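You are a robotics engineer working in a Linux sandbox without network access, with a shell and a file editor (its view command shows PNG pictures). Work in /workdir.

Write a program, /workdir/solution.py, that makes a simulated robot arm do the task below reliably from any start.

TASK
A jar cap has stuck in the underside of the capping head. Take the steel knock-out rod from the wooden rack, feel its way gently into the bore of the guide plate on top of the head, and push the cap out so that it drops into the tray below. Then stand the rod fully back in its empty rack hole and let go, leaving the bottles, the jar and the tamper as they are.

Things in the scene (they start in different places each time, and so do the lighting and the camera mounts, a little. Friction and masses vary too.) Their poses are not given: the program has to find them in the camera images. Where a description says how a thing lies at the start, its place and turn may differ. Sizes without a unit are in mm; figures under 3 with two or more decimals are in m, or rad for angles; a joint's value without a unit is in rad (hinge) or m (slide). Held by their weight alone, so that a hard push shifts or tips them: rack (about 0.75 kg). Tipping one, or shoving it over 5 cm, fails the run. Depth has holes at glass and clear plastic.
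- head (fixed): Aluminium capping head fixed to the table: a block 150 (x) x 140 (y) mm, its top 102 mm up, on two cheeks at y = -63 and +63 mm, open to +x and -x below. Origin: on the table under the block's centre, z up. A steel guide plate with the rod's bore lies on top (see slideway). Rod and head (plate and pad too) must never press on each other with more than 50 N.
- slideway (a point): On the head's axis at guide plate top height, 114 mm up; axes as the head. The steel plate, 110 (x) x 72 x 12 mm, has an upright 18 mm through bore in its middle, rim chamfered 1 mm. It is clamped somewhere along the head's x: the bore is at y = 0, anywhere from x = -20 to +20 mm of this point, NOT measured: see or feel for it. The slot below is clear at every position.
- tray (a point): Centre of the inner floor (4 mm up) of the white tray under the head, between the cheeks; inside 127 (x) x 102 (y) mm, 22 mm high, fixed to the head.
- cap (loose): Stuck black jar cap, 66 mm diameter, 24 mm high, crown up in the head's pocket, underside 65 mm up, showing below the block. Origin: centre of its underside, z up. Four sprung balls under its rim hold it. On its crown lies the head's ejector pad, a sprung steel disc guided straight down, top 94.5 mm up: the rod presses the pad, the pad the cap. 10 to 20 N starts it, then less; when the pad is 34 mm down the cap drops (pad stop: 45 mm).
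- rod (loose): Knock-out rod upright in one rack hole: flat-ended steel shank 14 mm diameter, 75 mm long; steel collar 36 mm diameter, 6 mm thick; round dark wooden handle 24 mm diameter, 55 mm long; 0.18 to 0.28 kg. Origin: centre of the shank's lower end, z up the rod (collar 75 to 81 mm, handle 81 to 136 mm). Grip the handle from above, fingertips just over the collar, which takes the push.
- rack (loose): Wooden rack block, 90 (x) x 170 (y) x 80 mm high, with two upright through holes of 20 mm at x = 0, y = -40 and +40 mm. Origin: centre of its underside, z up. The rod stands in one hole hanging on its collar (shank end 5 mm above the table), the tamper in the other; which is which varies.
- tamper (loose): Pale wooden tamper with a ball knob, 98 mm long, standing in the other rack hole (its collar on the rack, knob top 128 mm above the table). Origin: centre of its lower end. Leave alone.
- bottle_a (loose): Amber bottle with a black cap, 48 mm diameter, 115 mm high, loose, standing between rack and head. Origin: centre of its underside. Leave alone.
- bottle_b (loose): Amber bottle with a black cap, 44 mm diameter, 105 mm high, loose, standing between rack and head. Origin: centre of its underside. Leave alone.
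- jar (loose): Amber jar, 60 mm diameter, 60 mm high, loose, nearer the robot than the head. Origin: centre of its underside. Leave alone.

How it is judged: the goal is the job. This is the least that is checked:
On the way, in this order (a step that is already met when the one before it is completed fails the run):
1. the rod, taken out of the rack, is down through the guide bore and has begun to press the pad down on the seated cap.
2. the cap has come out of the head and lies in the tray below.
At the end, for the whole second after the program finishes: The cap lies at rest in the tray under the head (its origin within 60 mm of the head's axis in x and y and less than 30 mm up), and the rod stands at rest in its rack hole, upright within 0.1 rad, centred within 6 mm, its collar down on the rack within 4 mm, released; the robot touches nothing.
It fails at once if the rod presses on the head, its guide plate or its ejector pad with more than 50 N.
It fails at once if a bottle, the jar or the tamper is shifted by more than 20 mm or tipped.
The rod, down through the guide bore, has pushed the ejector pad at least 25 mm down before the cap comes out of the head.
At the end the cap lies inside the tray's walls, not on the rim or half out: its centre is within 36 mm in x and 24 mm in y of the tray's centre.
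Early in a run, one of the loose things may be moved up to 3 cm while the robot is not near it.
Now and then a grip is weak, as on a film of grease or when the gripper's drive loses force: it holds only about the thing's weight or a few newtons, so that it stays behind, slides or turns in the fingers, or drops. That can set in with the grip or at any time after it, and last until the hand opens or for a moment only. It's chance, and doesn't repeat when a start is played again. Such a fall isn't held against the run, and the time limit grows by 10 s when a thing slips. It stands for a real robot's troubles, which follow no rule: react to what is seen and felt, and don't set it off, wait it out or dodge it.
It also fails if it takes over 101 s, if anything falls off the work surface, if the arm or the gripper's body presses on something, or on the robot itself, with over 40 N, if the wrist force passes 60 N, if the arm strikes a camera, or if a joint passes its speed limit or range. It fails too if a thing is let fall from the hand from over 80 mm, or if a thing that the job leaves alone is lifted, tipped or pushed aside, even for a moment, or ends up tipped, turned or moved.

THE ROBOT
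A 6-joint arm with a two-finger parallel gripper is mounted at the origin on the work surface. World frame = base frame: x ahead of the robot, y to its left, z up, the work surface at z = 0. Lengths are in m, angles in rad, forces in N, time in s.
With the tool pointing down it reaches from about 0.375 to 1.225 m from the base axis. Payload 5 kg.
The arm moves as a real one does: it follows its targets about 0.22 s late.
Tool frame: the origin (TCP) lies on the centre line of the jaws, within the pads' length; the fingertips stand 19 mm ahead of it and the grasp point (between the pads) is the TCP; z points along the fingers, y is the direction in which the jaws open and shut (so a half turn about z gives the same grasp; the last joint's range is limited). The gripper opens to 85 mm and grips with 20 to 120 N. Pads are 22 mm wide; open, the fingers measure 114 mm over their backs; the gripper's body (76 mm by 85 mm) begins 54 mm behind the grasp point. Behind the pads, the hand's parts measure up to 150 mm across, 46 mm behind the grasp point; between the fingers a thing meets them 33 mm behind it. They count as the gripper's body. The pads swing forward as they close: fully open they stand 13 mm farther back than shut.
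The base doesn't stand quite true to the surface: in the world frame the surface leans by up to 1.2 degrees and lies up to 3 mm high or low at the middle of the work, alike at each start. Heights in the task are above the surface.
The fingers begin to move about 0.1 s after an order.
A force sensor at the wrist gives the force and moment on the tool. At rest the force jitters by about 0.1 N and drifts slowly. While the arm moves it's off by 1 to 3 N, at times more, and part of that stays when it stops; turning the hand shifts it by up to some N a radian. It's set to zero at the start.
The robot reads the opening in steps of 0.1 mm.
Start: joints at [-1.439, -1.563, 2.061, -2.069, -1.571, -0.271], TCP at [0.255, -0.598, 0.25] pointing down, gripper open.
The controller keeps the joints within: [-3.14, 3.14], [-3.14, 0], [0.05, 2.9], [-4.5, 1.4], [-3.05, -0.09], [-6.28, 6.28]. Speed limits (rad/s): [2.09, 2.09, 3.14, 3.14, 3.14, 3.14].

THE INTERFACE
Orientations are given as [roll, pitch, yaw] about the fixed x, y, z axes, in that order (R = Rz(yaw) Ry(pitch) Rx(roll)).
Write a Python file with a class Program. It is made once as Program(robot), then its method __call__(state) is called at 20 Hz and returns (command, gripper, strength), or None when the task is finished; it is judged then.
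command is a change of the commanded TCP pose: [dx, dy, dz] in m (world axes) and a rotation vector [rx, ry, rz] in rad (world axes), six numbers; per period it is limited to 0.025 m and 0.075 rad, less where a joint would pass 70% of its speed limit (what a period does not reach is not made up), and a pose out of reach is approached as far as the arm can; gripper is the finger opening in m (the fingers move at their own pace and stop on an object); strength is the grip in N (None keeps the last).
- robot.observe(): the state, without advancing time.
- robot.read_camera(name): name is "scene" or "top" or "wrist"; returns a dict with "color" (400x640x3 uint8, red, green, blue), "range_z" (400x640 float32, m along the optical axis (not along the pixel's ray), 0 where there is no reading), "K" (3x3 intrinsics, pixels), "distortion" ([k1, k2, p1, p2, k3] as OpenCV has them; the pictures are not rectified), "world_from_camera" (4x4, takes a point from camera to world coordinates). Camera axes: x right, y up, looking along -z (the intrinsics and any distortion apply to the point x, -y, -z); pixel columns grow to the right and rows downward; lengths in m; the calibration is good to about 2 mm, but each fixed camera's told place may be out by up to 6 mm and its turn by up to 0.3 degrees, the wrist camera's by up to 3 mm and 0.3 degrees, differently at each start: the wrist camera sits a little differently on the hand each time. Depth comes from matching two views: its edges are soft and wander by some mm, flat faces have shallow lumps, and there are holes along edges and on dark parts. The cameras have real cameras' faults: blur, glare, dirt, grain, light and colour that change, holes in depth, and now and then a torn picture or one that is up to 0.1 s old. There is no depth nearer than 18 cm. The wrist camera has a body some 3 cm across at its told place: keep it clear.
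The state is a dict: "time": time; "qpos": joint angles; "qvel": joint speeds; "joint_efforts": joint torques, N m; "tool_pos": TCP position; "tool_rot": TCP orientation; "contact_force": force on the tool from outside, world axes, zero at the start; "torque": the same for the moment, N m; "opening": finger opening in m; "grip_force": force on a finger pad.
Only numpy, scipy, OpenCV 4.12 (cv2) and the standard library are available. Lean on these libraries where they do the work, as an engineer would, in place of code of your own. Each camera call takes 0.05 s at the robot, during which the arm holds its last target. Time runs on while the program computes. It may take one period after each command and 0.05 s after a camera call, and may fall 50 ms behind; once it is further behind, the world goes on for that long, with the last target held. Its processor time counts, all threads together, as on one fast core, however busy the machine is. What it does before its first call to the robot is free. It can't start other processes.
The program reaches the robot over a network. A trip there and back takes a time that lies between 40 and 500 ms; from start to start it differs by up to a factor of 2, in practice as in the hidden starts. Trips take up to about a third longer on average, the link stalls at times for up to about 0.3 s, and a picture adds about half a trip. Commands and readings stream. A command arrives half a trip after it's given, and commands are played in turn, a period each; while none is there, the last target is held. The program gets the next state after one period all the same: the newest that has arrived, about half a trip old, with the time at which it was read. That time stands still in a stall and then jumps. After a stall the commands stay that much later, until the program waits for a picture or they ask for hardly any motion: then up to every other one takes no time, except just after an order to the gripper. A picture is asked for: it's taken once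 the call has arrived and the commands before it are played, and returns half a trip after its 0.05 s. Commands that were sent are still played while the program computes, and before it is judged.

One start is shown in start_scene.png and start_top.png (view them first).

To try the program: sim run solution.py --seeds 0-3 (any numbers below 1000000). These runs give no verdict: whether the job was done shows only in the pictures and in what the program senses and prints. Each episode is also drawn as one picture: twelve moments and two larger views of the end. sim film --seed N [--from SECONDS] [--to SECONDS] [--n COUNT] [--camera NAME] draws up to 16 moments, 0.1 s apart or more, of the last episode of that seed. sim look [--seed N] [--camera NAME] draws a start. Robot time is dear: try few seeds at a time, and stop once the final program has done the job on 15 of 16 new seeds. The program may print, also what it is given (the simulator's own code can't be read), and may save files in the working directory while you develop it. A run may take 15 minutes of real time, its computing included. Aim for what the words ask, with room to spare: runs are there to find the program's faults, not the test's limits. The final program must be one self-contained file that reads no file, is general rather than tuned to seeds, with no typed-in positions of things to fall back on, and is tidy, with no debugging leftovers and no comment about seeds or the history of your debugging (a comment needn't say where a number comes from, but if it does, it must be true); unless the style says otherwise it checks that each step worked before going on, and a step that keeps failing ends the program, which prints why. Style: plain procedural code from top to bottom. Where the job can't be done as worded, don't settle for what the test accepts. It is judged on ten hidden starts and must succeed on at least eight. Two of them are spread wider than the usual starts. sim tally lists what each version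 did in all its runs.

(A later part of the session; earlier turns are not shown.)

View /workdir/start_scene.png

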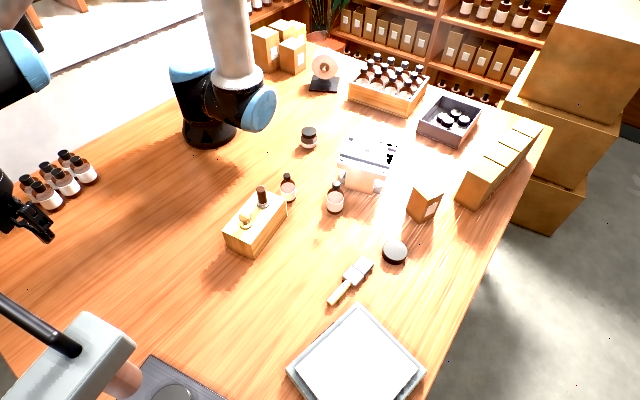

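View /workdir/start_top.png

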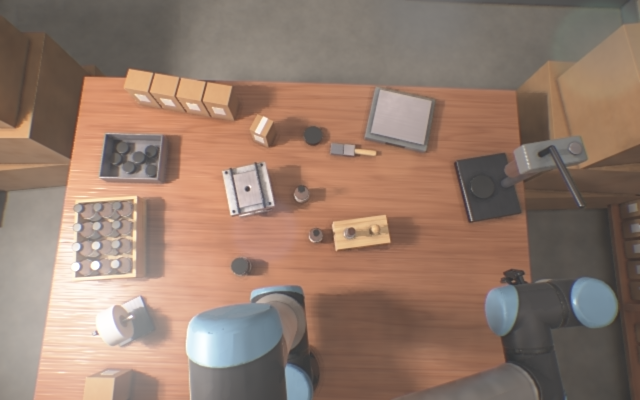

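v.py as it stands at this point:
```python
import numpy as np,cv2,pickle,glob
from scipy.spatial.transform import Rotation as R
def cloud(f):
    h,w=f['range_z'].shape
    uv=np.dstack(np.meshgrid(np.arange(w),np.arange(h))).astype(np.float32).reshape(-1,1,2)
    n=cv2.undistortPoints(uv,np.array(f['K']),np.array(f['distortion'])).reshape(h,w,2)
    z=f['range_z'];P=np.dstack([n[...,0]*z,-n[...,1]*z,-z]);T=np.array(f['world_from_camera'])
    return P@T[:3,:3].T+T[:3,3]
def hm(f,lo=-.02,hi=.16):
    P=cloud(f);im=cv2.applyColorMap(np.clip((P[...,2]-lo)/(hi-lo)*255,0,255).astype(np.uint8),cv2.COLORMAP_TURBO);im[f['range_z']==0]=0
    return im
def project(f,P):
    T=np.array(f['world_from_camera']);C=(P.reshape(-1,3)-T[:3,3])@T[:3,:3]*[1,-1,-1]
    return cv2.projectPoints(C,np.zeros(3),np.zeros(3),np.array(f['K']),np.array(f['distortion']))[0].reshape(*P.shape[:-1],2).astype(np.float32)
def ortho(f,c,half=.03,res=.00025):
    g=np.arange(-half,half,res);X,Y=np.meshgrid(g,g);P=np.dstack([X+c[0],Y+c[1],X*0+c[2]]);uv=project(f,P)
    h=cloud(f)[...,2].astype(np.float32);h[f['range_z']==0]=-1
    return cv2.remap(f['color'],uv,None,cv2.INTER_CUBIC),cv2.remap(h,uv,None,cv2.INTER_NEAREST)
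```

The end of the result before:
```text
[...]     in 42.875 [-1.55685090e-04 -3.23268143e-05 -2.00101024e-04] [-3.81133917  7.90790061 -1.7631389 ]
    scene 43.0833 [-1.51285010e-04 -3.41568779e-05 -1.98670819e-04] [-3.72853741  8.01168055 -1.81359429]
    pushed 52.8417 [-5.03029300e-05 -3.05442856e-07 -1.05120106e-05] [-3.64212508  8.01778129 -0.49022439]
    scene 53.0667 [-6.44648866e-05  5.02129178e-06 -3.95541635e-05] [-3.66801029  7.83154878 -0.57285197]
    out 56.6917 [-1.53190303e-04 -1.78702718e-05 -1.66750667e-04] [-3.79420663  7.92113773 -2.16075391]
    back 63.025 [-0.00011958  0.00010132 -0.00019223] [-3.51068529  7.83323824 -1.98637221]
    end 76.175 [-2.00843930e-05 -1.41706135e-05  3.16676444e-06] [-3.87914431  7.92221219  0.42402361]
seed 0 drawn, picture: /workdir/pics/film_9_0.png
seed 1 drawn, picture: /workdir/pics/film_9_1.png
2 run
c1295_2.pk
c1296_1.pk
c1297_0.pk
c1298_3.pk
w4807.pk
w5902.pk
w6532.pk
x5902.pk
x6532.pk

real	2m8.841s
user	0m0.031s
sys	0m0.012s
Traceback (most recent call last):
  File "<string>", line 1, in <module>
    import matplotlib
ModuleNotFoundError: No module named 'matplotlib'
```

```bash
cd /workdir; python3 -c "
from v import *
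o=[]
for p in sorted(glob.glob('d/x*')):
    F,L=pickle.load(open(p,'rb'))
    G=[f for f in F if f['tag'] in('pre','gripped','lifted','high','low','over','pushed','back')]
    z=lambda a:cv2.resize(a[150:330,260:380],None,fx=2,fy=2,interpolation=0)
    o.append(np.hstack([z(f['color'][...,::-1]) for f in G]));o.append(np.hstack([z(hm(f,0.05,.22)) for f in G]))
cv2.imwrite('m.png',np.vstack(o))
for i,(s,p) in enumerate(L):
    t=s['time']
    if 28.3<t<30.4 or (38<t<51 and i%3==0) or 17.3<t<18.6 or (63<t<65 and i%2): print('%.2f cmd %.2f z %.2f'%(t,p[2]*1e3,s['tool_pos'][2]*1e3),s['contact_force'].round(1),s['torque'].round(2),round(s['opening'],4),round(s['grip_force'],1))
"
```

View /workdir/m.png

View /workdir/pics/film_9_0.png

```text
17.46 cmd 109.69 z 109.69 [ -6.5 -10.5   0.1] [-0.36  0.22  0.13] 0.05 0.0
17.52 cmd 109.69 z 109.70 [ -6.6 -10.6   0.2] [-0.37  0.21  0.12] 0.05 0.0
17.56 cmd 109.69 z 109.71 [ -6.6 -10.8   0.1] [-0.37  0.21  0.12] 0.05 0.0
17.61 cmd 109.69 z 109.72 [ -6.6 -10.4   0.2] [-0.36  0.21  0.12] 0.05 0.0
17.67 cmd 109.69 z 109.69 [ -6.5 -10.8   0.2] [-0.37  0.23  0.13] 0.05 0.0
17.70 cmd 109.69 z 109.69 [ -6.4 -10.7  -0. ] [-0.35  0.21  0.11] 0.0465 0.0
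17.77 cmd 109.69 z 109.70 [ -6.3 -10.6   0. ] [-0.37  0.23  0.13] 0.0355 0.0
17.82 cmd 109.69 z 109.68 [ -6.6 -10.8   0.1] [-0.35  0.22  0.13] 0.0292 0.0
17.88 cmd 109.69 z 109.82 [ -3.9 -11.4  -0.3] [-0.53 -0.28  0.14] 0.0227 58.8
17.88 cmd 109.69 z 109.90 [ -6.5 -10.5   4. ] [-0.29  0.22  0.13] 0.0227 58.5
17.97 cmd 109.69 z 109.87 [ -6.5 -10.9   2.1] [-0.36  0.22  0.12] 0.0227 58.6
18.00 cmd 109.69 z 109.86 [ -6.2 -10.5   2.3] [-0.36  0.23  0.11] 0.0227 58.6
18.07 cmd 109.69 z 109.87 [ -6.4 -10.5   2.3] [-0.36  0.21  0.13] 0.0227 58.6
18.11 cmd 109.69 z 109.86 [ -6.3 -10.6   2.1] [-0.35  0.2   0.13] 0.0227 58.6
18.15 cmd 109.69 z 109.83 [ -6.2 -10.7   2.2] [-0.34  0.23  0.11] 0.0227 58.6
18.21 cmd 109.69 z 109.85 [ -6.6 -10.6   2.1] [-0.35  0.21  0.13] 0.0227 58.6
18.25 cmd 109.69 z 109.83 [ -6.4 -10.7   2.4] [-0.35  0.22  0.11] 0.0227 58.6
18.32 cmd 109.69 z 109.86 [ -6.3 -10.9   2.2] [-0.35  0.2   0.12] 0.0227 58.6
18.37 cmd 109.69 z 109.83 [ -6.5 -10.7   2.2] [-0.35  0.2   0.12] 0.0227 58.6
18.38 cmd 109.69 z 109.85 [ -6.5 -10.5   2.2] [-0.36  0.21  0.11] 0.0227 58.6
18.38 cmd 109.69 z 109.85 [ -6.5 -10.5   2.2] [-0.36  0.21  0.11] 0.0227 58.6
18.52 cmd 109.69 z 109.86 [ -6.3 -10.7   2.2] [-0.37  0.23  0.12] 0.0227 58.6
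18.56 cmd 109.69 z 109.85 [ -6.5 -10.7   2.1] [-0.35  0.2   0.11] 0.0227 58.6
28.35 cmd 221.23 z 221.53 [ -6.7 -10.7  -2.6] [-0.36  0.22  0.14] 0.0227 58.8
28.37 cmd 221.15 z 221.53 [ -6.8 -10.6  -2.5] [-0.36  0.22  0.12] 0.0227 58.8
28.42 cmd 221.08 z 221.46 [ -6.9 -10.5  -2.2] [-0.35  0.24  0.13] 0.0227 58.8
28.42 cmd 221.00 z 221.46 [ -6.9 -10.5  -2.2] [-0.35  0.24  0.13] 0.0227 58.8
28.42 cmd 220.93 z 221.46 [ -6.9 -10.5  -2.2] [-0.35  0.24  0.13] 0.0227 58.8
28.42 cmd 220.85 z 221.46 [ -6.9 -10.5  -2.2] [-0.35  0.24  0.13] 0.0227 58.8
28.42 cmd 220.78 z 221.46 [ -6.9 -10.5  -2.2] [-0.35  0.24  0.13] 0.0227 58.8
28.68 cmd 220.70 z 221.05 [ -6.6 -10.6  -2.6] [-0.36  0.24  0.13] 0.0227 58.8
28.74 cmd 220.63 z 221.01 [ -6.7 -10.7  -2.5] [-0.34  0.23  0.12] 0.0227 58.8
28.79 cmd 220.55 z 221.01 [ -6.4 -10.6  -2.5] [-0.34  0.23  0.12] 0.0227 58.8
28.83 cmd 220.48 z 220.95 [ -6.3 -10.6  -2.6] [-0.35  0.22  0.11] 0.0227 58.8
28.89 cmd 220.40 z 220.87 [ -6.3 -10.7  -2.4] [-0.36  0.23  0.12] 0.0227 58.8
28.94 cmd 220.33 z 220.80 [ -6.3 -10.5  -2.4] [-0.35  0.22  0.12] 0.0227 58.8
28.99 cmd 220.25 z 220.71 [ -6.3 -10.7  -2.3] [-0.36  0.2   0.13] 0.0227 58.8
29.04 cmd 220.18 z 220.59 [ -6.5 -10.5  -2.5] [-0.35  0.21  0.12] 0.0227 58.8
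29.08 cmd 220.10 z 220.50 [ -6.5 -10.6  -2.3] [-0.36  0.24  0.13] 0.0227 58.8
29.14 cmd 220.03 z 220.40 [ -6.2 -10.8  -2.4] [-0.36  0.21  0.11] 0.0227 58.8
29.19 cmd 219.95 z 220.33 [ -6.9 -10.8  -0.8] [-0.32  0.32  0.12] 0.0227 58.8
29.24 cmd 219.88 z 220.33 [ -7.  -10.7  -0.2] [-0.33  0.36  0.12] 0.0227 58.8
29.27 cmd 219.80 z 220.31 [ -6.9 -10.6   0.3] [-0.32  0.4   0.12] 0.0227 58.8
29.34 cmd 219.73 z 220.30 [ -7.1 -10.4   1.5] [-0.32  0.48  0.12] 0.0227 58.8
29.39 cmd 219.73 z 220.29 [ -7.4 -10.4   1.8] [-0.3   0.53  0.11] 0.0227 58.9
29.44 cmd 219.73 z 220.26 [ -7.6 -10.4   2.7] [-0.29  0.57  0.12] 0.0227 59.0
29.48 cmd 219.73 z 220.22 [ -7.4 -10.4   3.3] [-0.3   0.61  0.12] 0.0227 59.0
29.53 cmd 219.73 z 220.22 [ -7.8 -10.2   4. ] [-0.29  0.67  0.13] 0.0227 59.1
29.59 cmd 219.73 z 220.20 [ -8.1 -10.3   5.1] [-0.26  0.74  0.12] 0.0227 59.2
29.63 cmd 219.73 z 220.22 [ -8.  -10.5   5.3] [-0.26  0.76  0.12] 0.0227 59.3
29.69 cmd 219.73 z 220.19 [ -8.  -10.5   5.8] [-0.27  0.79  0.09] 0.0227 59.3
29.73 cmd 219.73 z 220.19 [ -8.  -10.3   6.1] [-0.26  0.78  0.12] 0.0227 59.3
29.78 cmd 219.73 z 220.19 [ -8.1 -10.3   6.2] [-0.28  0.8   0.11] 0.0227 59.3
29.82 cmd 219.73 z 220.18 [ -8.2 -10.1   6.3] [-0.27  0.83  0.13] 0.0227 59.3
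29.89 cmd 219.73 z 220.20 [ -8.1 -10.4   6.4] [-0.26  0.83  0.13] 0.0227 59.3
29.93 cmd 219.73 z 220.18 [ -8.1 -10.4   6.4] [-0.27  0.84  0.12] 0.0227 59.3
29.98 cmd 219.73 z 220.21 [ -8.2 -10.1   6.5] [-0.26  0.85  0.11] 0.0227 59.3
30.02 cmd 219.73 z 220.22 [ -8.2 -10.1   6.5] [-0.23  0.85  0.11] 0.0227 59.3
30.07 cmd 219.85 z 220.21 [ -8.1 -10.3   6.5] [-0.25  0.85  0.12] 0.0227 59.3
30.14 cmd 220.22 z 220.21 [ -8.2 -10.3   6.4] [-0.24  0.85  0.12] 0.0227 59.4
30.15 cmd 220.78 z 220.20 [ -8.3 -10.5   6.5] [-0.25  0.84  0.11] 0.0227 59.4
30.15 cmd 221.47 z 220.20 [ -8.3 -10.5   6.5] [-0.25  0.84  0.11] 0.0227 59.4
30.15 cmd 222.21 z 220.20 [ -8.3 -10.5   6.5] [-0.25  0.84  0.11] 0.0227 59.4
30.34 cmd 222.90 z 220.19 [ -7.9 -10.4   5.9] [-0.29  0.77  0.13] 0.0227 59.3
30.39 cmd 223.46 z 220.22 [ -7.7 -10.6   5.3] [-0.3   0.69  0.12] 0.0227 59.3
38.14 cmd 213.45 z 214.72 [ -6.7 -10.6  -2.4] [-0.37  0.22  0.12] 0.0227 58.8
38.28 cmd 212.55 z 214.38 [ -6.5 -10.4  -2.7] [-0.35  0.22  0.11] 0.0227 58.8
38.43 cmd 211.65 z 213.68 [ -6.3 -11.   -2.1] [-0.35  0.21  0.12] 0.0227 58.8
38.58 cmd 210.75 z 212.81 [ -6.6 -10.5  -2.5] [-0.36  0.21  0.12] 0.0227 58.8
38.72 cmd 209.85 z 212.06 [ -6.4 -10.4  -2.4] [-0.35  0.21  0.12] 0.0227 58.8
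38.89 cmd 208.95 z 211.01 [ -6.5 -10.9  -2.3] [-0.35  0.22  0.11] 0.0227 58.8
39.03 cmd 208.05 z 210.18 [ -6.3 -10.7  -2.7] [-0.33  0.23  0.12] 0.0227 58.8
39.19 cmd 207.15 z 209.23 [ -6.6 -10.2  -2.7] [-0.35  0.23  0.1 ] 0.0227 58.8
39.33 cmd 206.25 z 208.37 [ -6.7 -10.2  -2.2] [-0.35  0.22  0.13] 0.0227 58.8
39.48 cmd 205.35 z 207.45 [ -6.7 -10.5  -2.3] [-0.34  0.22  0.11] 0.0227 58.8
39.64 cmd 204.45 z 206.50 [ -6.1 -10.1  -2.6] [-0.35  0.22  0.12] 0.0227 58.8
39.78 cmd 203.55 z 205.66 [ -6.7 -10.8  -2.6] [-0.37  0.22  0.11] 0.0227 58.8
39.94 cmd 202.65 z 204.70 [ -6.2 -10.4  -2.6] [-0.35  0.23  0.12] 0.0227 58.8
40.09 cmd 201.75 z 203.81 [ -6.6 -10.4  -2.7] [-0.35  0.2   0.12] 0.0227 58.8
40.23 cmd 200.85 z 202.96 [ -6.5 -10.5  -2.5] [-0.36  0.22  0.13] 0.0227 58.8
40.39 cmd 199.95 z 202.00 [ -6.8 -10.5  -2.5] [-0.34  0.21  0.11] 0.0227 58.8
40.53 cmd 199.05 z 201.14 [ -6.2 -10.6  -2.3] [-0.34  0.23  0.12] 0.0227 58.8
40.68 cmd 198.15 z 200.30 [ -6.3 -11.   -1.5] [-0.34  0.27  0.12] 0.0227 58.8
40.83 cmd 197.25 z 199.43 [ -6.8 -10.3  -1.8] [-0.31  0.26  0.14] 0.0227 58.8
40.99 cmd 196.35 z 198.73 [ -7.7 -10.5   3.7] [-0.26  0.64  0.1 ] 0.0227 59.1
41.13 cmd 195.45 z 198.29 [ -8.8 -10.    9.5] [-0.2   0.99  0.1 ] 0.0227 59.7
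41.29 cmd 194.55 z 197.58 [ -8.4 -10.2   9.7] [-0.21  1.    0.13] 0.0227 59.8
41.43 cmd 193.65 z 196.64 [ -7.1 -10.3   6.7] [-0.3   0.57  0.13] 0.0227 59.6
41.59 cmd 192.75 z 195.55 [ -6.6 -10.8   4.6] [-0.36  0.23  0.13] 0.0227 59.3
41.71 cmd 191.85 z 194.70 [ -5.7 -11.    2.3] [-0.39 -0.02  0.12] 0.0227 59.0
41.89 cmd 190.95 z 193.44 [ -6.1 -10.6   1.4] [-0.39 -0.04  0.13] 0.0227 58.9
42.03 cmd 190.05 z 192.58 [ -5.7 -10.9   1.3] [-0.4  -0.02  0.13] 0.0227 58.9
42.19 cmd 189.15 z 191.65 [ -5.5 -10.6   1.6] [-0.37  0.    0.12] 0.0227 58.9
42.31 cmd 188.25 z 190.95 [ -5.6 -10.7   1.7] [-0.37  0.01  0.13] 0.0227 58.9
42.50 cmd 187.35 z 189.80 [ -6.  -11.    1.2] [-0.35 -0.    0.14] 0.0227 58.9
42.65 cmd 186.45 z 188.87 [ -5.7 -11.1   1.5] [-0.35 -0.    0.13] 0.0227 58.9
42.78 cmd 185.55 z 188.08 [ -5.6 -10.6   1.5] [-0.34  0.01  0.13] 0.0227 58.9
42.94 cmd 184.65 z 187.12 [ -6.1 -10.3   1.6] [-0.32  0.04  0.13] 0.0227 58.9
43.07 cmd 183.75 z 186.40 [ -5.9 -10.3   2. ] [-0.3   0.04  0.12] 0.0227 58.9
43.24 cmd 182.85 z 185.36 [ -6.2 -10.4   1.8] [-0.32  0.05  0.11] 0.0227 58.9
43.39 cmd 181.95 z 184.45 [ -5.9 -10.4   1.2] [-0.31  0.04  0.12] 0.0227 58.9
43.55 cmd 181.05 z 183.49 [ -6.1 -10.3   1.7] [-0.28  0.06  0.12] 0.0227 58.9
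43.69 cmd 180.15 z 182.65 [ -5.8 -10.4   1.9] [-0.29  0.05  0.12] 0.0227 58.9
43.83 cmd 179.25 z 181.79 [ -5.9 -10.2   1.9] [-0.29  0.02  0.12] 0.0227 58.9
43.88 cmd 178.35 z 181.53 [ -5.8 -10.7   1.8] [-0.29  0.05  0.12] 0.0227 58.9
44.13 cmd 177.45 z 180.01 [ -6.  -10.4   1.7] [-0.26  0.03  0.12] 0.0227 58.9
44.27 cmd 176.55 z 179.38 [ -5.8 -10.2   1.3] [-0.26  0.07  0.11] 0.0227 58.9
44.42 cmd 175.65 z 178.57 [-6.4 -9.9  1.8] [-0.24  0.1   0.11] 0.0227 58.9
44.58 cmd 174.75 z 177.61 [ -6.  -10.3   1.8] [-0.22  0.07  0.1 ] 0.0227 58.9
44.74 cmd 173.85 z 176.69 [ -6.4 -10.4   1.5] [-0.23  0.1   0.11] 0.0227 58.9
44.88 cmd 172.95 z 175.84 [ -5.9 -10.1   1.8] [-0.22  0.09  0.13] 0.0227 58.9
45.04 cmd 172.05 z 174.89 [ -5.9 -10.3   2.3] [-0.21  0.11  0.12] 0.0227 58.9
45.19 cmd 171.15 z 173.99 [ -6.2 -10.7   2.2] [-0.19  0.14  0.11] 0.0227 58.9
45.34 cmd 170.25 z 173.09 [ -6.2 -10.    1.9] [-0.19  0.13  0.12] 0.0227 58.9
45.48 cmd 169.35 z 172.23 [ -6.6 -10.5   2. ] [-0.18  0.14  0.11] 0.0227 58.9
45.56 cmd 168.45 z 171.82 [ -6.5 -10.6   1.8] [-0.18  0.14  0.14] 0.0227 58.9
45.79 cmd 167.55 z 170.36 [ -6.3 -10.2   2.2] [-0.18  0.12  0.12] 0.0227 58.9
45.92 cmd 166.65 z 169.52 [ -6.4 -10.3   0.1] [-0.28  0.09  0.13] 0.0227 58.9
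46.08 cmd 165.75 z 168.36 [ -6.5 -10.9  -1.2] [-0.36  0.16  0.13] 0.0227 59.2
46.24 cmd 164.85 z 167.38 [ -6.4 -10.9  -0.9] [-0.36  0.19  0.12] 0.0227 59.2
46.39 cmd 163.95 z 166.51 [ -6.6 -10.3  -1.1] [-0.34  0.2   0.12] 0.0227 59.2
46.55 cmd 163.05 z 165.58 [ -6.2 -10.3  -0.9] [-0.33  0.21  0.12] 0.0227 59.2
46.69 cmd 162.15 z 164.68 [ -6.6 -10.4  -0.9] [-0.32  0.21  0.12] 0.0227 59.2
46.84 cmd 162.15 z 163.81 [ -6.4 -10.2  -1. ] [-0.31  0.22  0.11] 0.0227 59.2
46.99 cmd 162.15 z 162.89 [ -6.5 -10.3  -1.2] [-0.33  0.21  0.12] 0.0227 59.2
47.14 cmd 162.15 z 162.31 [ -6.4 -10.3  -0.9] [-0.29  0.19  0.12] 0.0227 59.2
47.30 cmd 162.15 z 162.13 [ -6.5 -10.3  -1. ] [-0.32  0.21  0.12] 0.0227 59.2
48.00 cmd 162.24 z 162.08 [ -6.6 -10.5  -1. ] [-0.31  0.2   0.1 ] 0.0227 59.2
48.13 cmd 163.54 z 162.09 [ -6.4 -10.6  -0.8] [-0.29  0.23  0.12] 0.0227 59.2
48.30 cmd 166.36 z 162.15 [ -6.4 -10.4  -0.8] [-0.32  0.19  0.12] 0.0227 59.2
48.45 cmd 170.61 z 162.91 [ -6.3 -10.2  -1.4] [-0.32  0.22  0.12] 0.0227 59.2
48.60 cmd 176.17 z 164.94 [ -6.4 -11.2  -1.3] [-0.32  0.21  0.13] 0.0227 59.2
48.74 cmd 182.87 z 168.20 [ -6.3 -11.2  -1.8] [-0.35  0.18  0.14] 0.0227 59.2
48.90 cmd 190.50 z 173.26 [ -6.2 -11.   -1.7] [-0.41  0.18  0.1 ] 0.0227 59.2
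49.05 cmd 198.83 z 179.30 [ -5.8 -11.9  -1.8] [-0.42  0.21  0.11] 0.0227 59.2
49.20 cmd 207.61 z 186.38 [-7.  -9.8 -2. ] [-0.42  0.21  0.12] 0.0227 59.2
49.33 cmd 216.57 z 193.35 [-6.1 -9.6 -1.3] [-0.4   0.21  0.11] 0.0227 59.2
49.49 cmd 225.43 z 202.25 [ -6.8 -11.   -2.2] [-0.37  0.22  0.12] 0.0227 59.1
49.65 cmd 233.94 z 211.52 [-6.9 -9.7 -2.4] [-0.35  0.21  0.12] 0.0227 59.1
49.78 cmd 241.83 z 219.42 [ -6.6 -10.7  -2.6] [-0.35  0.21  0.12] 0.0227 59.1
49.93 cmd 248.87 z 228.11 [-6.4 -9.7 -3.1] [-0.35  0.21  0.13] 0.0227 59.1
50.10 cmd 254.82 z 237.24 [-5.5 -9.9 -2.6] [-0.35  0.2   0.11] 0.0227 59.1
50.25 cmd 259.53 z 244.72 [ -6.1 -10.5  -2.3] [-0.35  0.22  0.12] 0.0227 59.1
50.40 cmd 262.84 z 251.20 [ -5.9 -10.6  -2.7] [-0.35  0.23  0.13] 0.0227 59.1
50.56 cmd 264.65 z 256.84 [ -6.5 -10.5  -2.9] [-0.35  0.22  0.12] 0.0227 59.1
50.70 cmd 265.00 z 260.62 [ -6.4 -10.2  -2.3] [-0.34  0.22  0.13] 0.0227 59.1
50.73 cmd 265.00 z 261.31 [ -6.5 -10.2  -2. ] [-0.36  0.22  0.13] 0.0227 59.1
63.08 cmd 111.74 z 112.60 [ -6.5 -10.2  -2.2] [-0.37  0.22  0.13] 0.0227 59.1
63.17 cmd 111.74 z 111.98 [ -6.5 -10.2  -2.1] [-0.35  0.21  0.13] 0.0227 59.1
63.27 cmd 111.74 z 111.74 [ -6.2 -10.7  -2.3] [-0.36  0.22  0.12] 0.0227 59.1
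63.38 cmd 111.74 z 111.63 [ -6.2 -10.5  -2.3] [-0.34  0.22  0.11] 0.0227 59.1
63.48 cmd 111.74 z 111.61 [ -6.5 -10.6  -2.2] [-0.36  0.22  0.14] 0.0227 59.1
63.54 cmd 111.74 z 111.58 [ -6.3 -10.5  -2.3] [-0.36  0.19  0.12] 0.0227 59.1
63.67 cmd 111.74 z 111.59 [ -6.4 -10.4  -2.3] [-0.36  0.22  0.12] 0.0227 59.1
63.77 cmd 111.74 z 111.70 [ -6.4 -10.8   0.3] [-0.36  0.22  0.12] 0.0335 0.0
63.87 cmd 111.74 z 111.75 [ -6.3 -10.7   0.1] [-0.36  0.23  0.11] 0.0471 0.0
63.98 cmd 111.74 z 111.75 [ -6.6 -10.5   0.4] [-0.37  0.21  0.13] 0.05 0.0
64.08 cmd 111.74 z 111.74 [ -6.4 -10.5   0.2] [-0.36  0.23  0.11] 0.05 0.0
64.17 cmd 111.74 z 111.76 [ -6.5 -10.6   0.3] [-0.36  0.21  0.12] 0.05 0.0
64.28 cmd 111.74 z 111.74 [ -6.3 -10.7   0.1] [-0.35  0.23  0.12] 0.05 0.0
64.38 cmd 111.74 z 111.75 [ -6.3 -10.4   0.2] [-0.36  0.22  0.11] 0.05 0.0
64.47 cmd 111.74 z 111.76 [ -6.4 -10.4   0.3] [-0.36  0.2   0.14] 0.05 0.0
64.54 cmd 111.74 z 111.75 [ -6.6 -10.5   0.5] [-0.37  0.22  0.12] 0.05 0.0
64.67 cmd 112.49 z 111.79 [ -6.6 -10.5   0.3] [-0.37  0.23  0.11] 0.05 0.0
64.78 cmd 114.73 z 111.76 [ -6.6 -10.5   0.3] [-0.37  0.21  0.12] 0.05 0.0
64.87 cmd 118.40 z 111.77 [ -6.4 -10.6   0.3] [-0.36  0.22  0.11] 0.05 0.0
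64.96 cmd 123.42 z 112.08 [ -6.4 -10.7   0.4] [-0.36  0.22  0.12] 0.05 0.0
```

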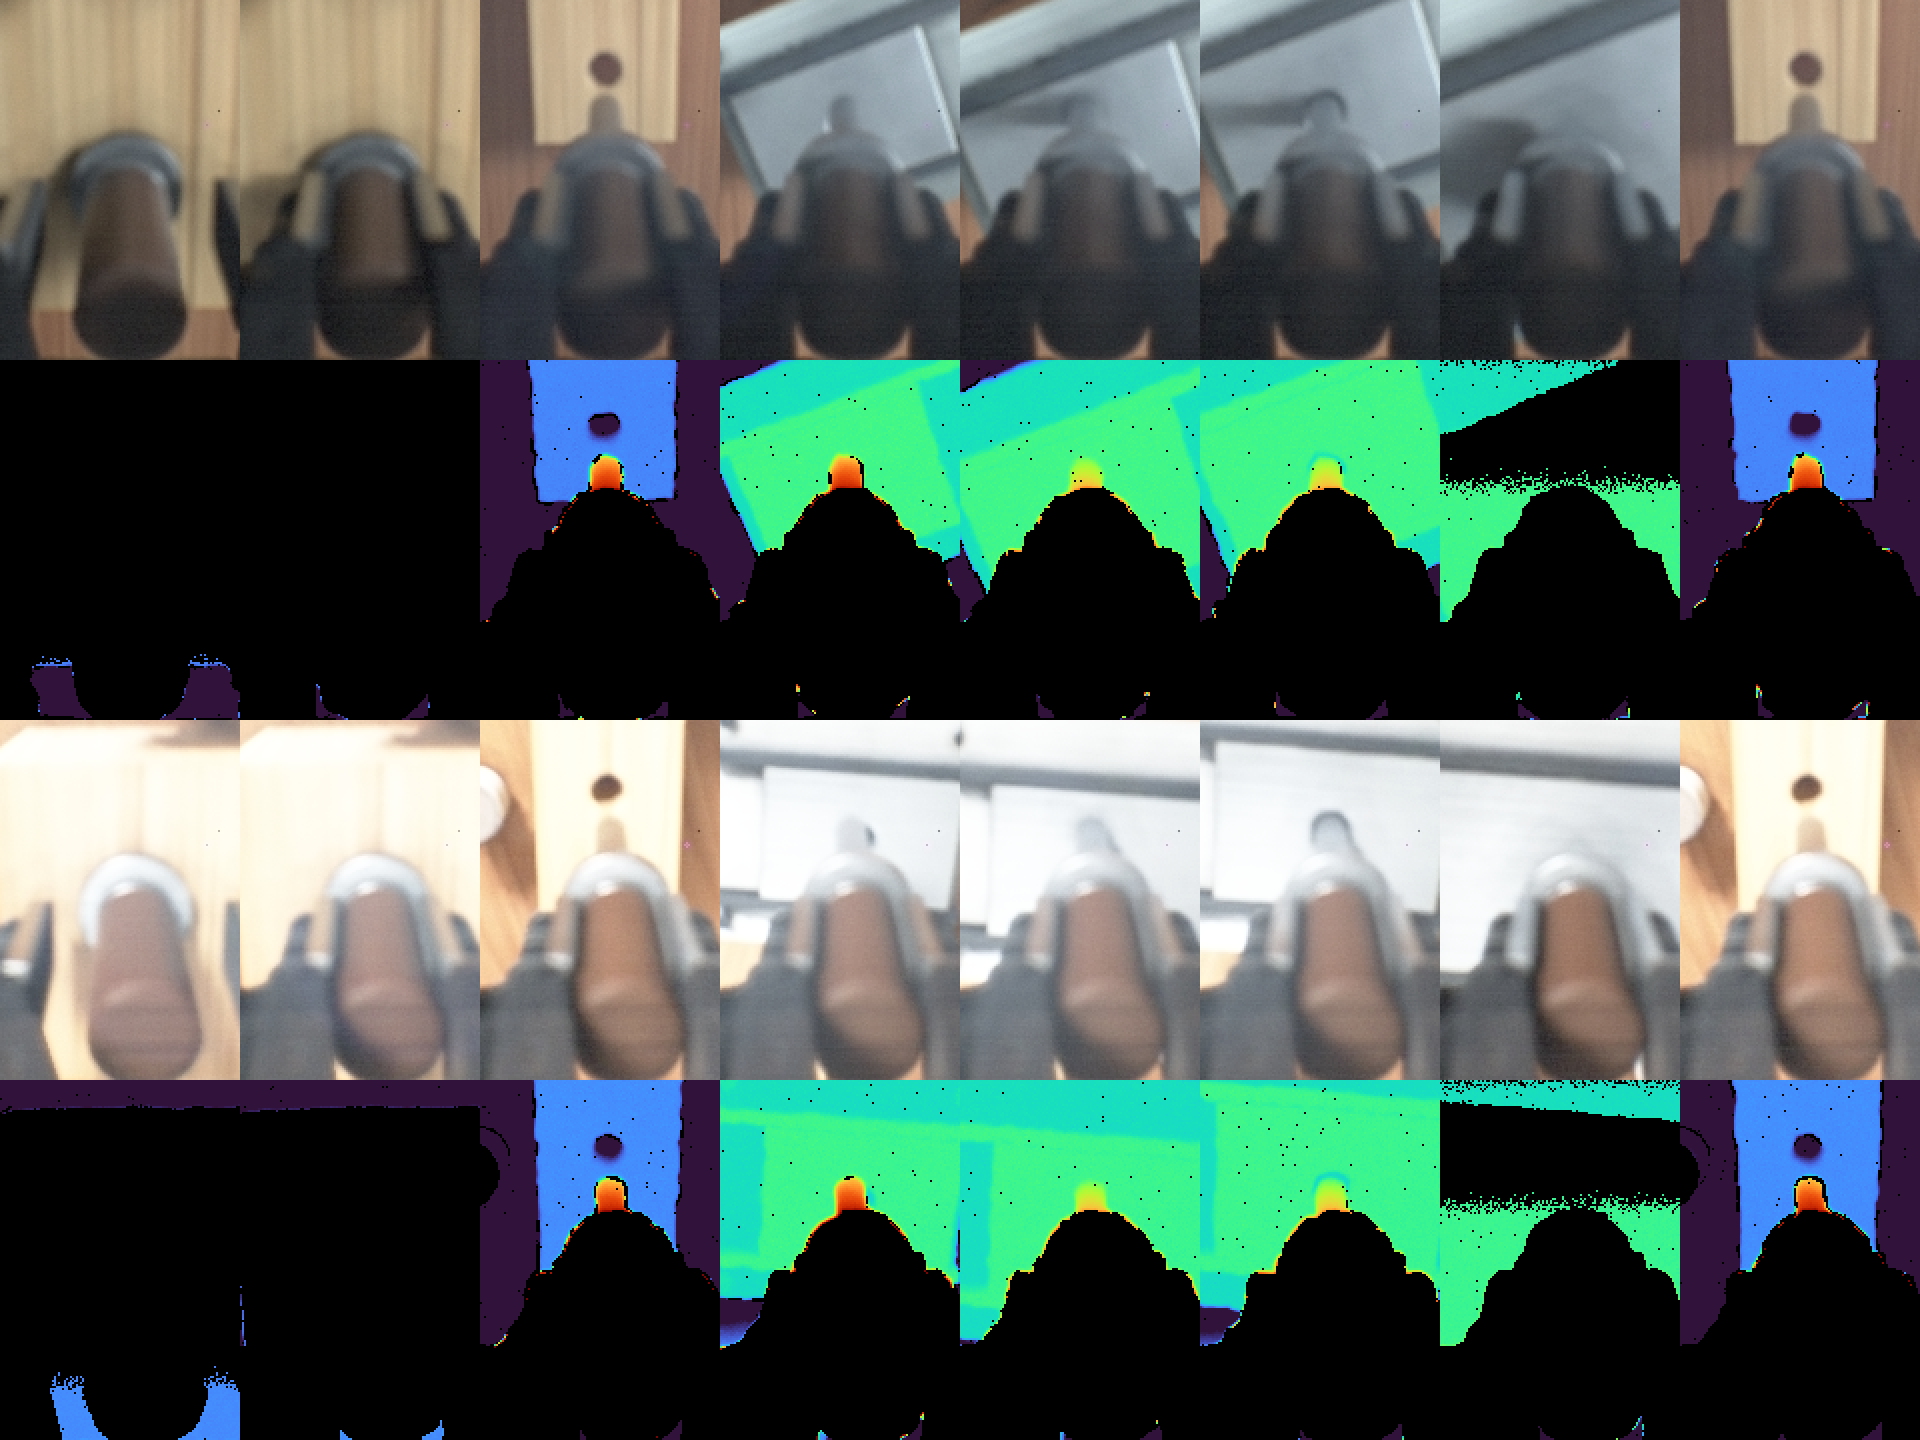

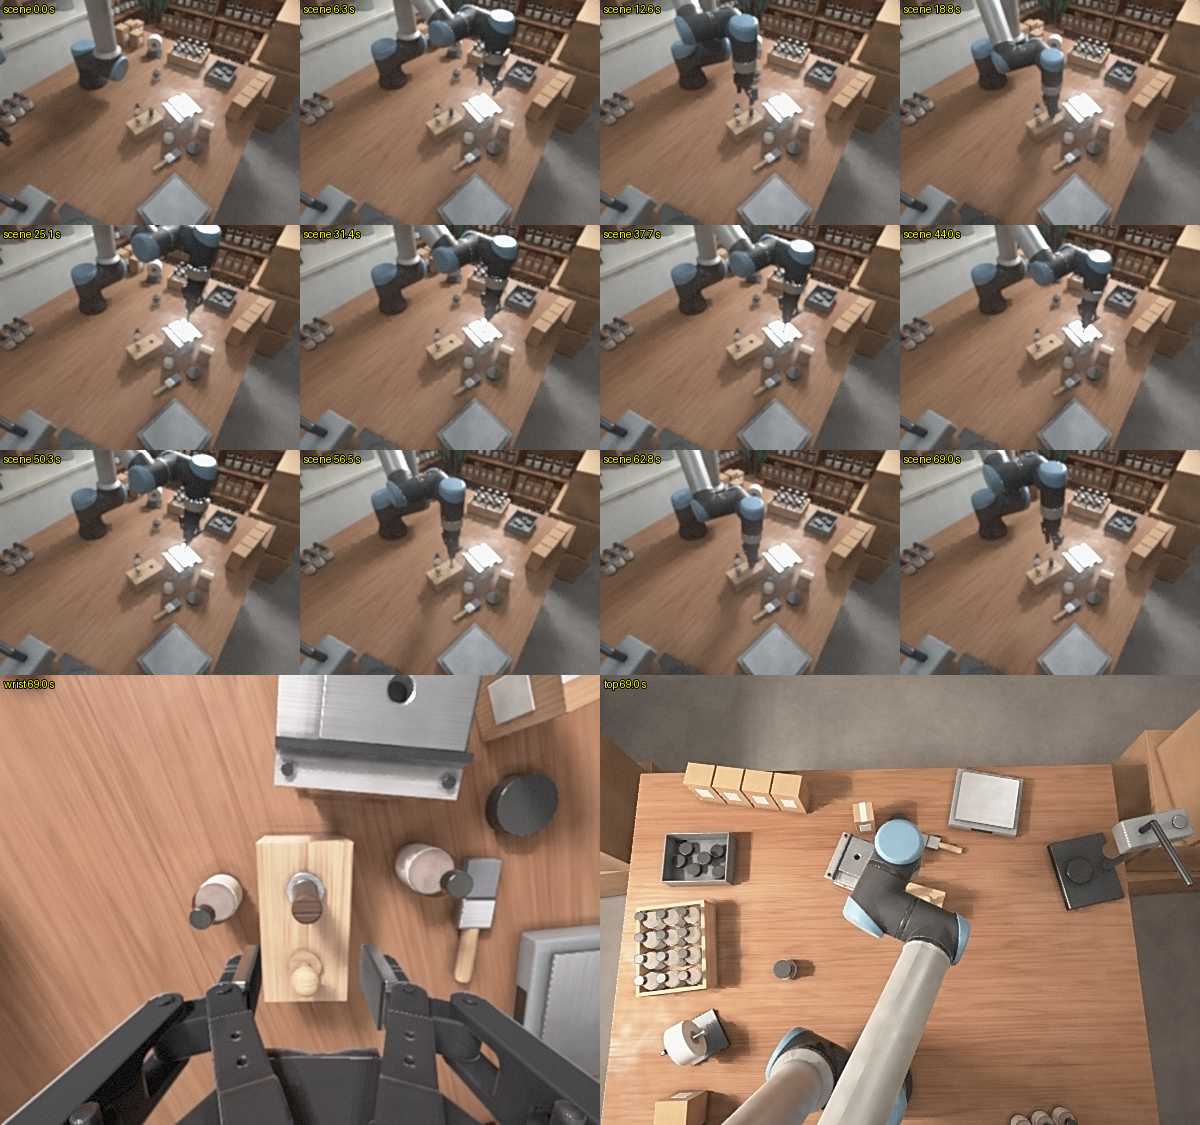

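```bash
cd /workdir; python3 -c "
from v import *
for p in sorted(glob.glob('d/x*')):
    F,L=pickle.load(open(p,'rb'))
    for f in F:
        if f['tag'] not in('lifted','high','out','back'):continue
        s=f['st'];P=(cloud(f)[f['range_z']>0]-s['tool_pos'])@R.from_euler('xyz',s['tool_rot']).as_matrix()
        Q=P[(abs(P[:,1])<.012)&(abs(P[:,0])<.03)&(P[:,2]<.135)]
        ym=np.median(Q[:,1]);q=Q[abs(Q[:,1]-ym)<.003]
        print(f['tag'],len(Q),round(ym*1e3,1),[ (z,len(k),round(float(np.median(k[:,0])*1e3),1)) for z in range(55,125,7) for k in [q[(q[:,2]>z/1e3)&(q[:,2]<z/1e3+.007)]] if len(k)])
    a=np.array([(s['time'],s['tool_pos'][2],*s['contact_force']) for s,p in L]);t0=[f['st']['time'] for f in F if f['tag'] in('in','pushed')]
    a=a[(a[:,0]>t0[0])&(a[:,0]<t0[1])];print([(round(r[1]*1e3),round(r[4]-a[:8,4].mean(),1)) for r in a[30::4].tolist()])
    a=np.array([(s['time'],s['tool_pos'][2]-p[2],s['contact_force'][2]) for s,p in L[1:] if 28<s['time']<36]);print(a[a[:,2].argmax()])
" | sed 's/np.float64//g'
```

```text
lifted 232 -2.5 [(55, 7, 7.5), (62, 17, 5.9), (69, 21, 6.0), (76, 21, 6.2), (83, 16, 6.1), (90, 13, 5.9), (97, 3, 5.0), (104, 4, 4.0), (118, 2, 0.9)]
high 255 -3.1 [(55, 8, 7.4), (62, 17, 5.9), (69, 21, 5.9), (76, 20, 6.1), (83, 18, 6.2), (90, 11, 5.9), (97, 10, 5.0), (104, 1, 3.9), (111, 4, 2.0), (118, 2, 1.1)]
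out 253 -3.2 [(55, 7, 7.4), (62, 17, 6.1), (69, 16, 5.8), (76, 21, 5.8), (83, 18, 6.1), (90, 11, 5.7), (97, 9, 5.3), (104, 3, 3.8), (118, 2, 0.4)]
back 224 -2.8 [(55, 8, 7.4), (62, 19, 6.1), (69, 24, 6.1), (76, 24, 6.5), (83, 16, 6.3), (90, 14, 6.2), (97, 6, 5.8), (104, 4, 3.7), (111, 1, 3.4), (118, 1, 0.0)]
[(209, (0.0)), (207, (-0.4)), (206, (-0.5)), (205, (-0.2)), (204, (0.1)), (203, (-0.4)), (202, (0.4)), (200, (0.7)), (200, (7.2)), (199, (11.8)), (198, (8.9)), (196, (5.4)), (195, (3.4)), (193, (3.5)), (192, (3.4)), (191, (3.8)), (190, (3.7)), (189, (3.6)), (187, (3.9)), (186, (3.5)), (185, (3.4)), (184, (4.0)), (183, (3.9)), (181, (3.9)), (180, (3.5)), (179, (3.8)), (178, (4.0)), (177, (3.7)), (176, (3.9)), (174, (4.4)), (173, (4.1)), (172, (4.1)), (171, (2.3)), (169, (1.1)), (168, (1.3)), (167, (1.3)), (166, (1.7)), (164, (1.7)), (164, (1.5)), (163, (1.3))]
[ 3.55500000e+01 -6.37785877e-04  6.80661323e+00]
lifted 212 -1.0 [(55, 8, 6.3), (62, 17, 5.3), (69, 26, 5.1), (76, 19, 5.2), (83, 14, 4.9), (90, 14, 4.7), (97, 7, 4.1), (104, 6, 2.5), (118, 2, -1.0)]
high 270 -1.5 [(55, 6, 6.6), (62, 19, 5.5), (69, 20, 5.2), (76, 16, 5.4), (83, 16, 5.1), (90, 15, 4.9), (97, 7, 4.4), (104, 4, 2.8), (111, 1, 0.1)]
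out 257 -1.4 [(55, 7, 5.8), (62, 18, 5.3), (69, 22, 5.0), (76, 23, 5.1), (83, 14, 5.1), (90, 14, 4.8), (97, 7, 4.0), (104, 3, 2.7), (111, 1, 0.9)]
back 215 -1.0 [(55, 7, 7.2), (62, 20, 5.5), (69, 20, 5.5), (76, 17, 5.7), (83, 16, 5.4), (90, 14, 5.0), (97, 7, 4.6), (104, 1, 3.0), (111, 2, 2.0)]
[(208, (0.1)), (206, (-0.2)), (205, (-0.1)), (204, (-0.4)), (203, (-0.1)), (202, (-0.2)), (201, (0.7)), (199, (0.6)), (199, (8.3)), (198, (13.3)), (197, (9.1)), (195, (5.9)), (194, (3.7)), (193, (3.7)), (191, (4.2)), (190, (3.7)), (189, (3.9)), (188, (4.2)), (187, (4.0)), (185, (4.2)), (184, (4.0)), (183, (4.2)), (182, (4.3)), (181, (4.2)), (180, (4.1)), (179, (4.2)), (177, (4.3)), (176, (4.0)), (175, (4.7)), (174, (4.4)), (172, (4.2)), (172, (4.2)), (170, (3.9)), (169, (0.9)), (167, (1.5)), (166, (1.1)), (165, (1.4)), (164, (1.4)), (163, (1.4)), (162, (1.2))]
[3.00250000e+01 4.89998553e-04 6.51862917e+00]
```

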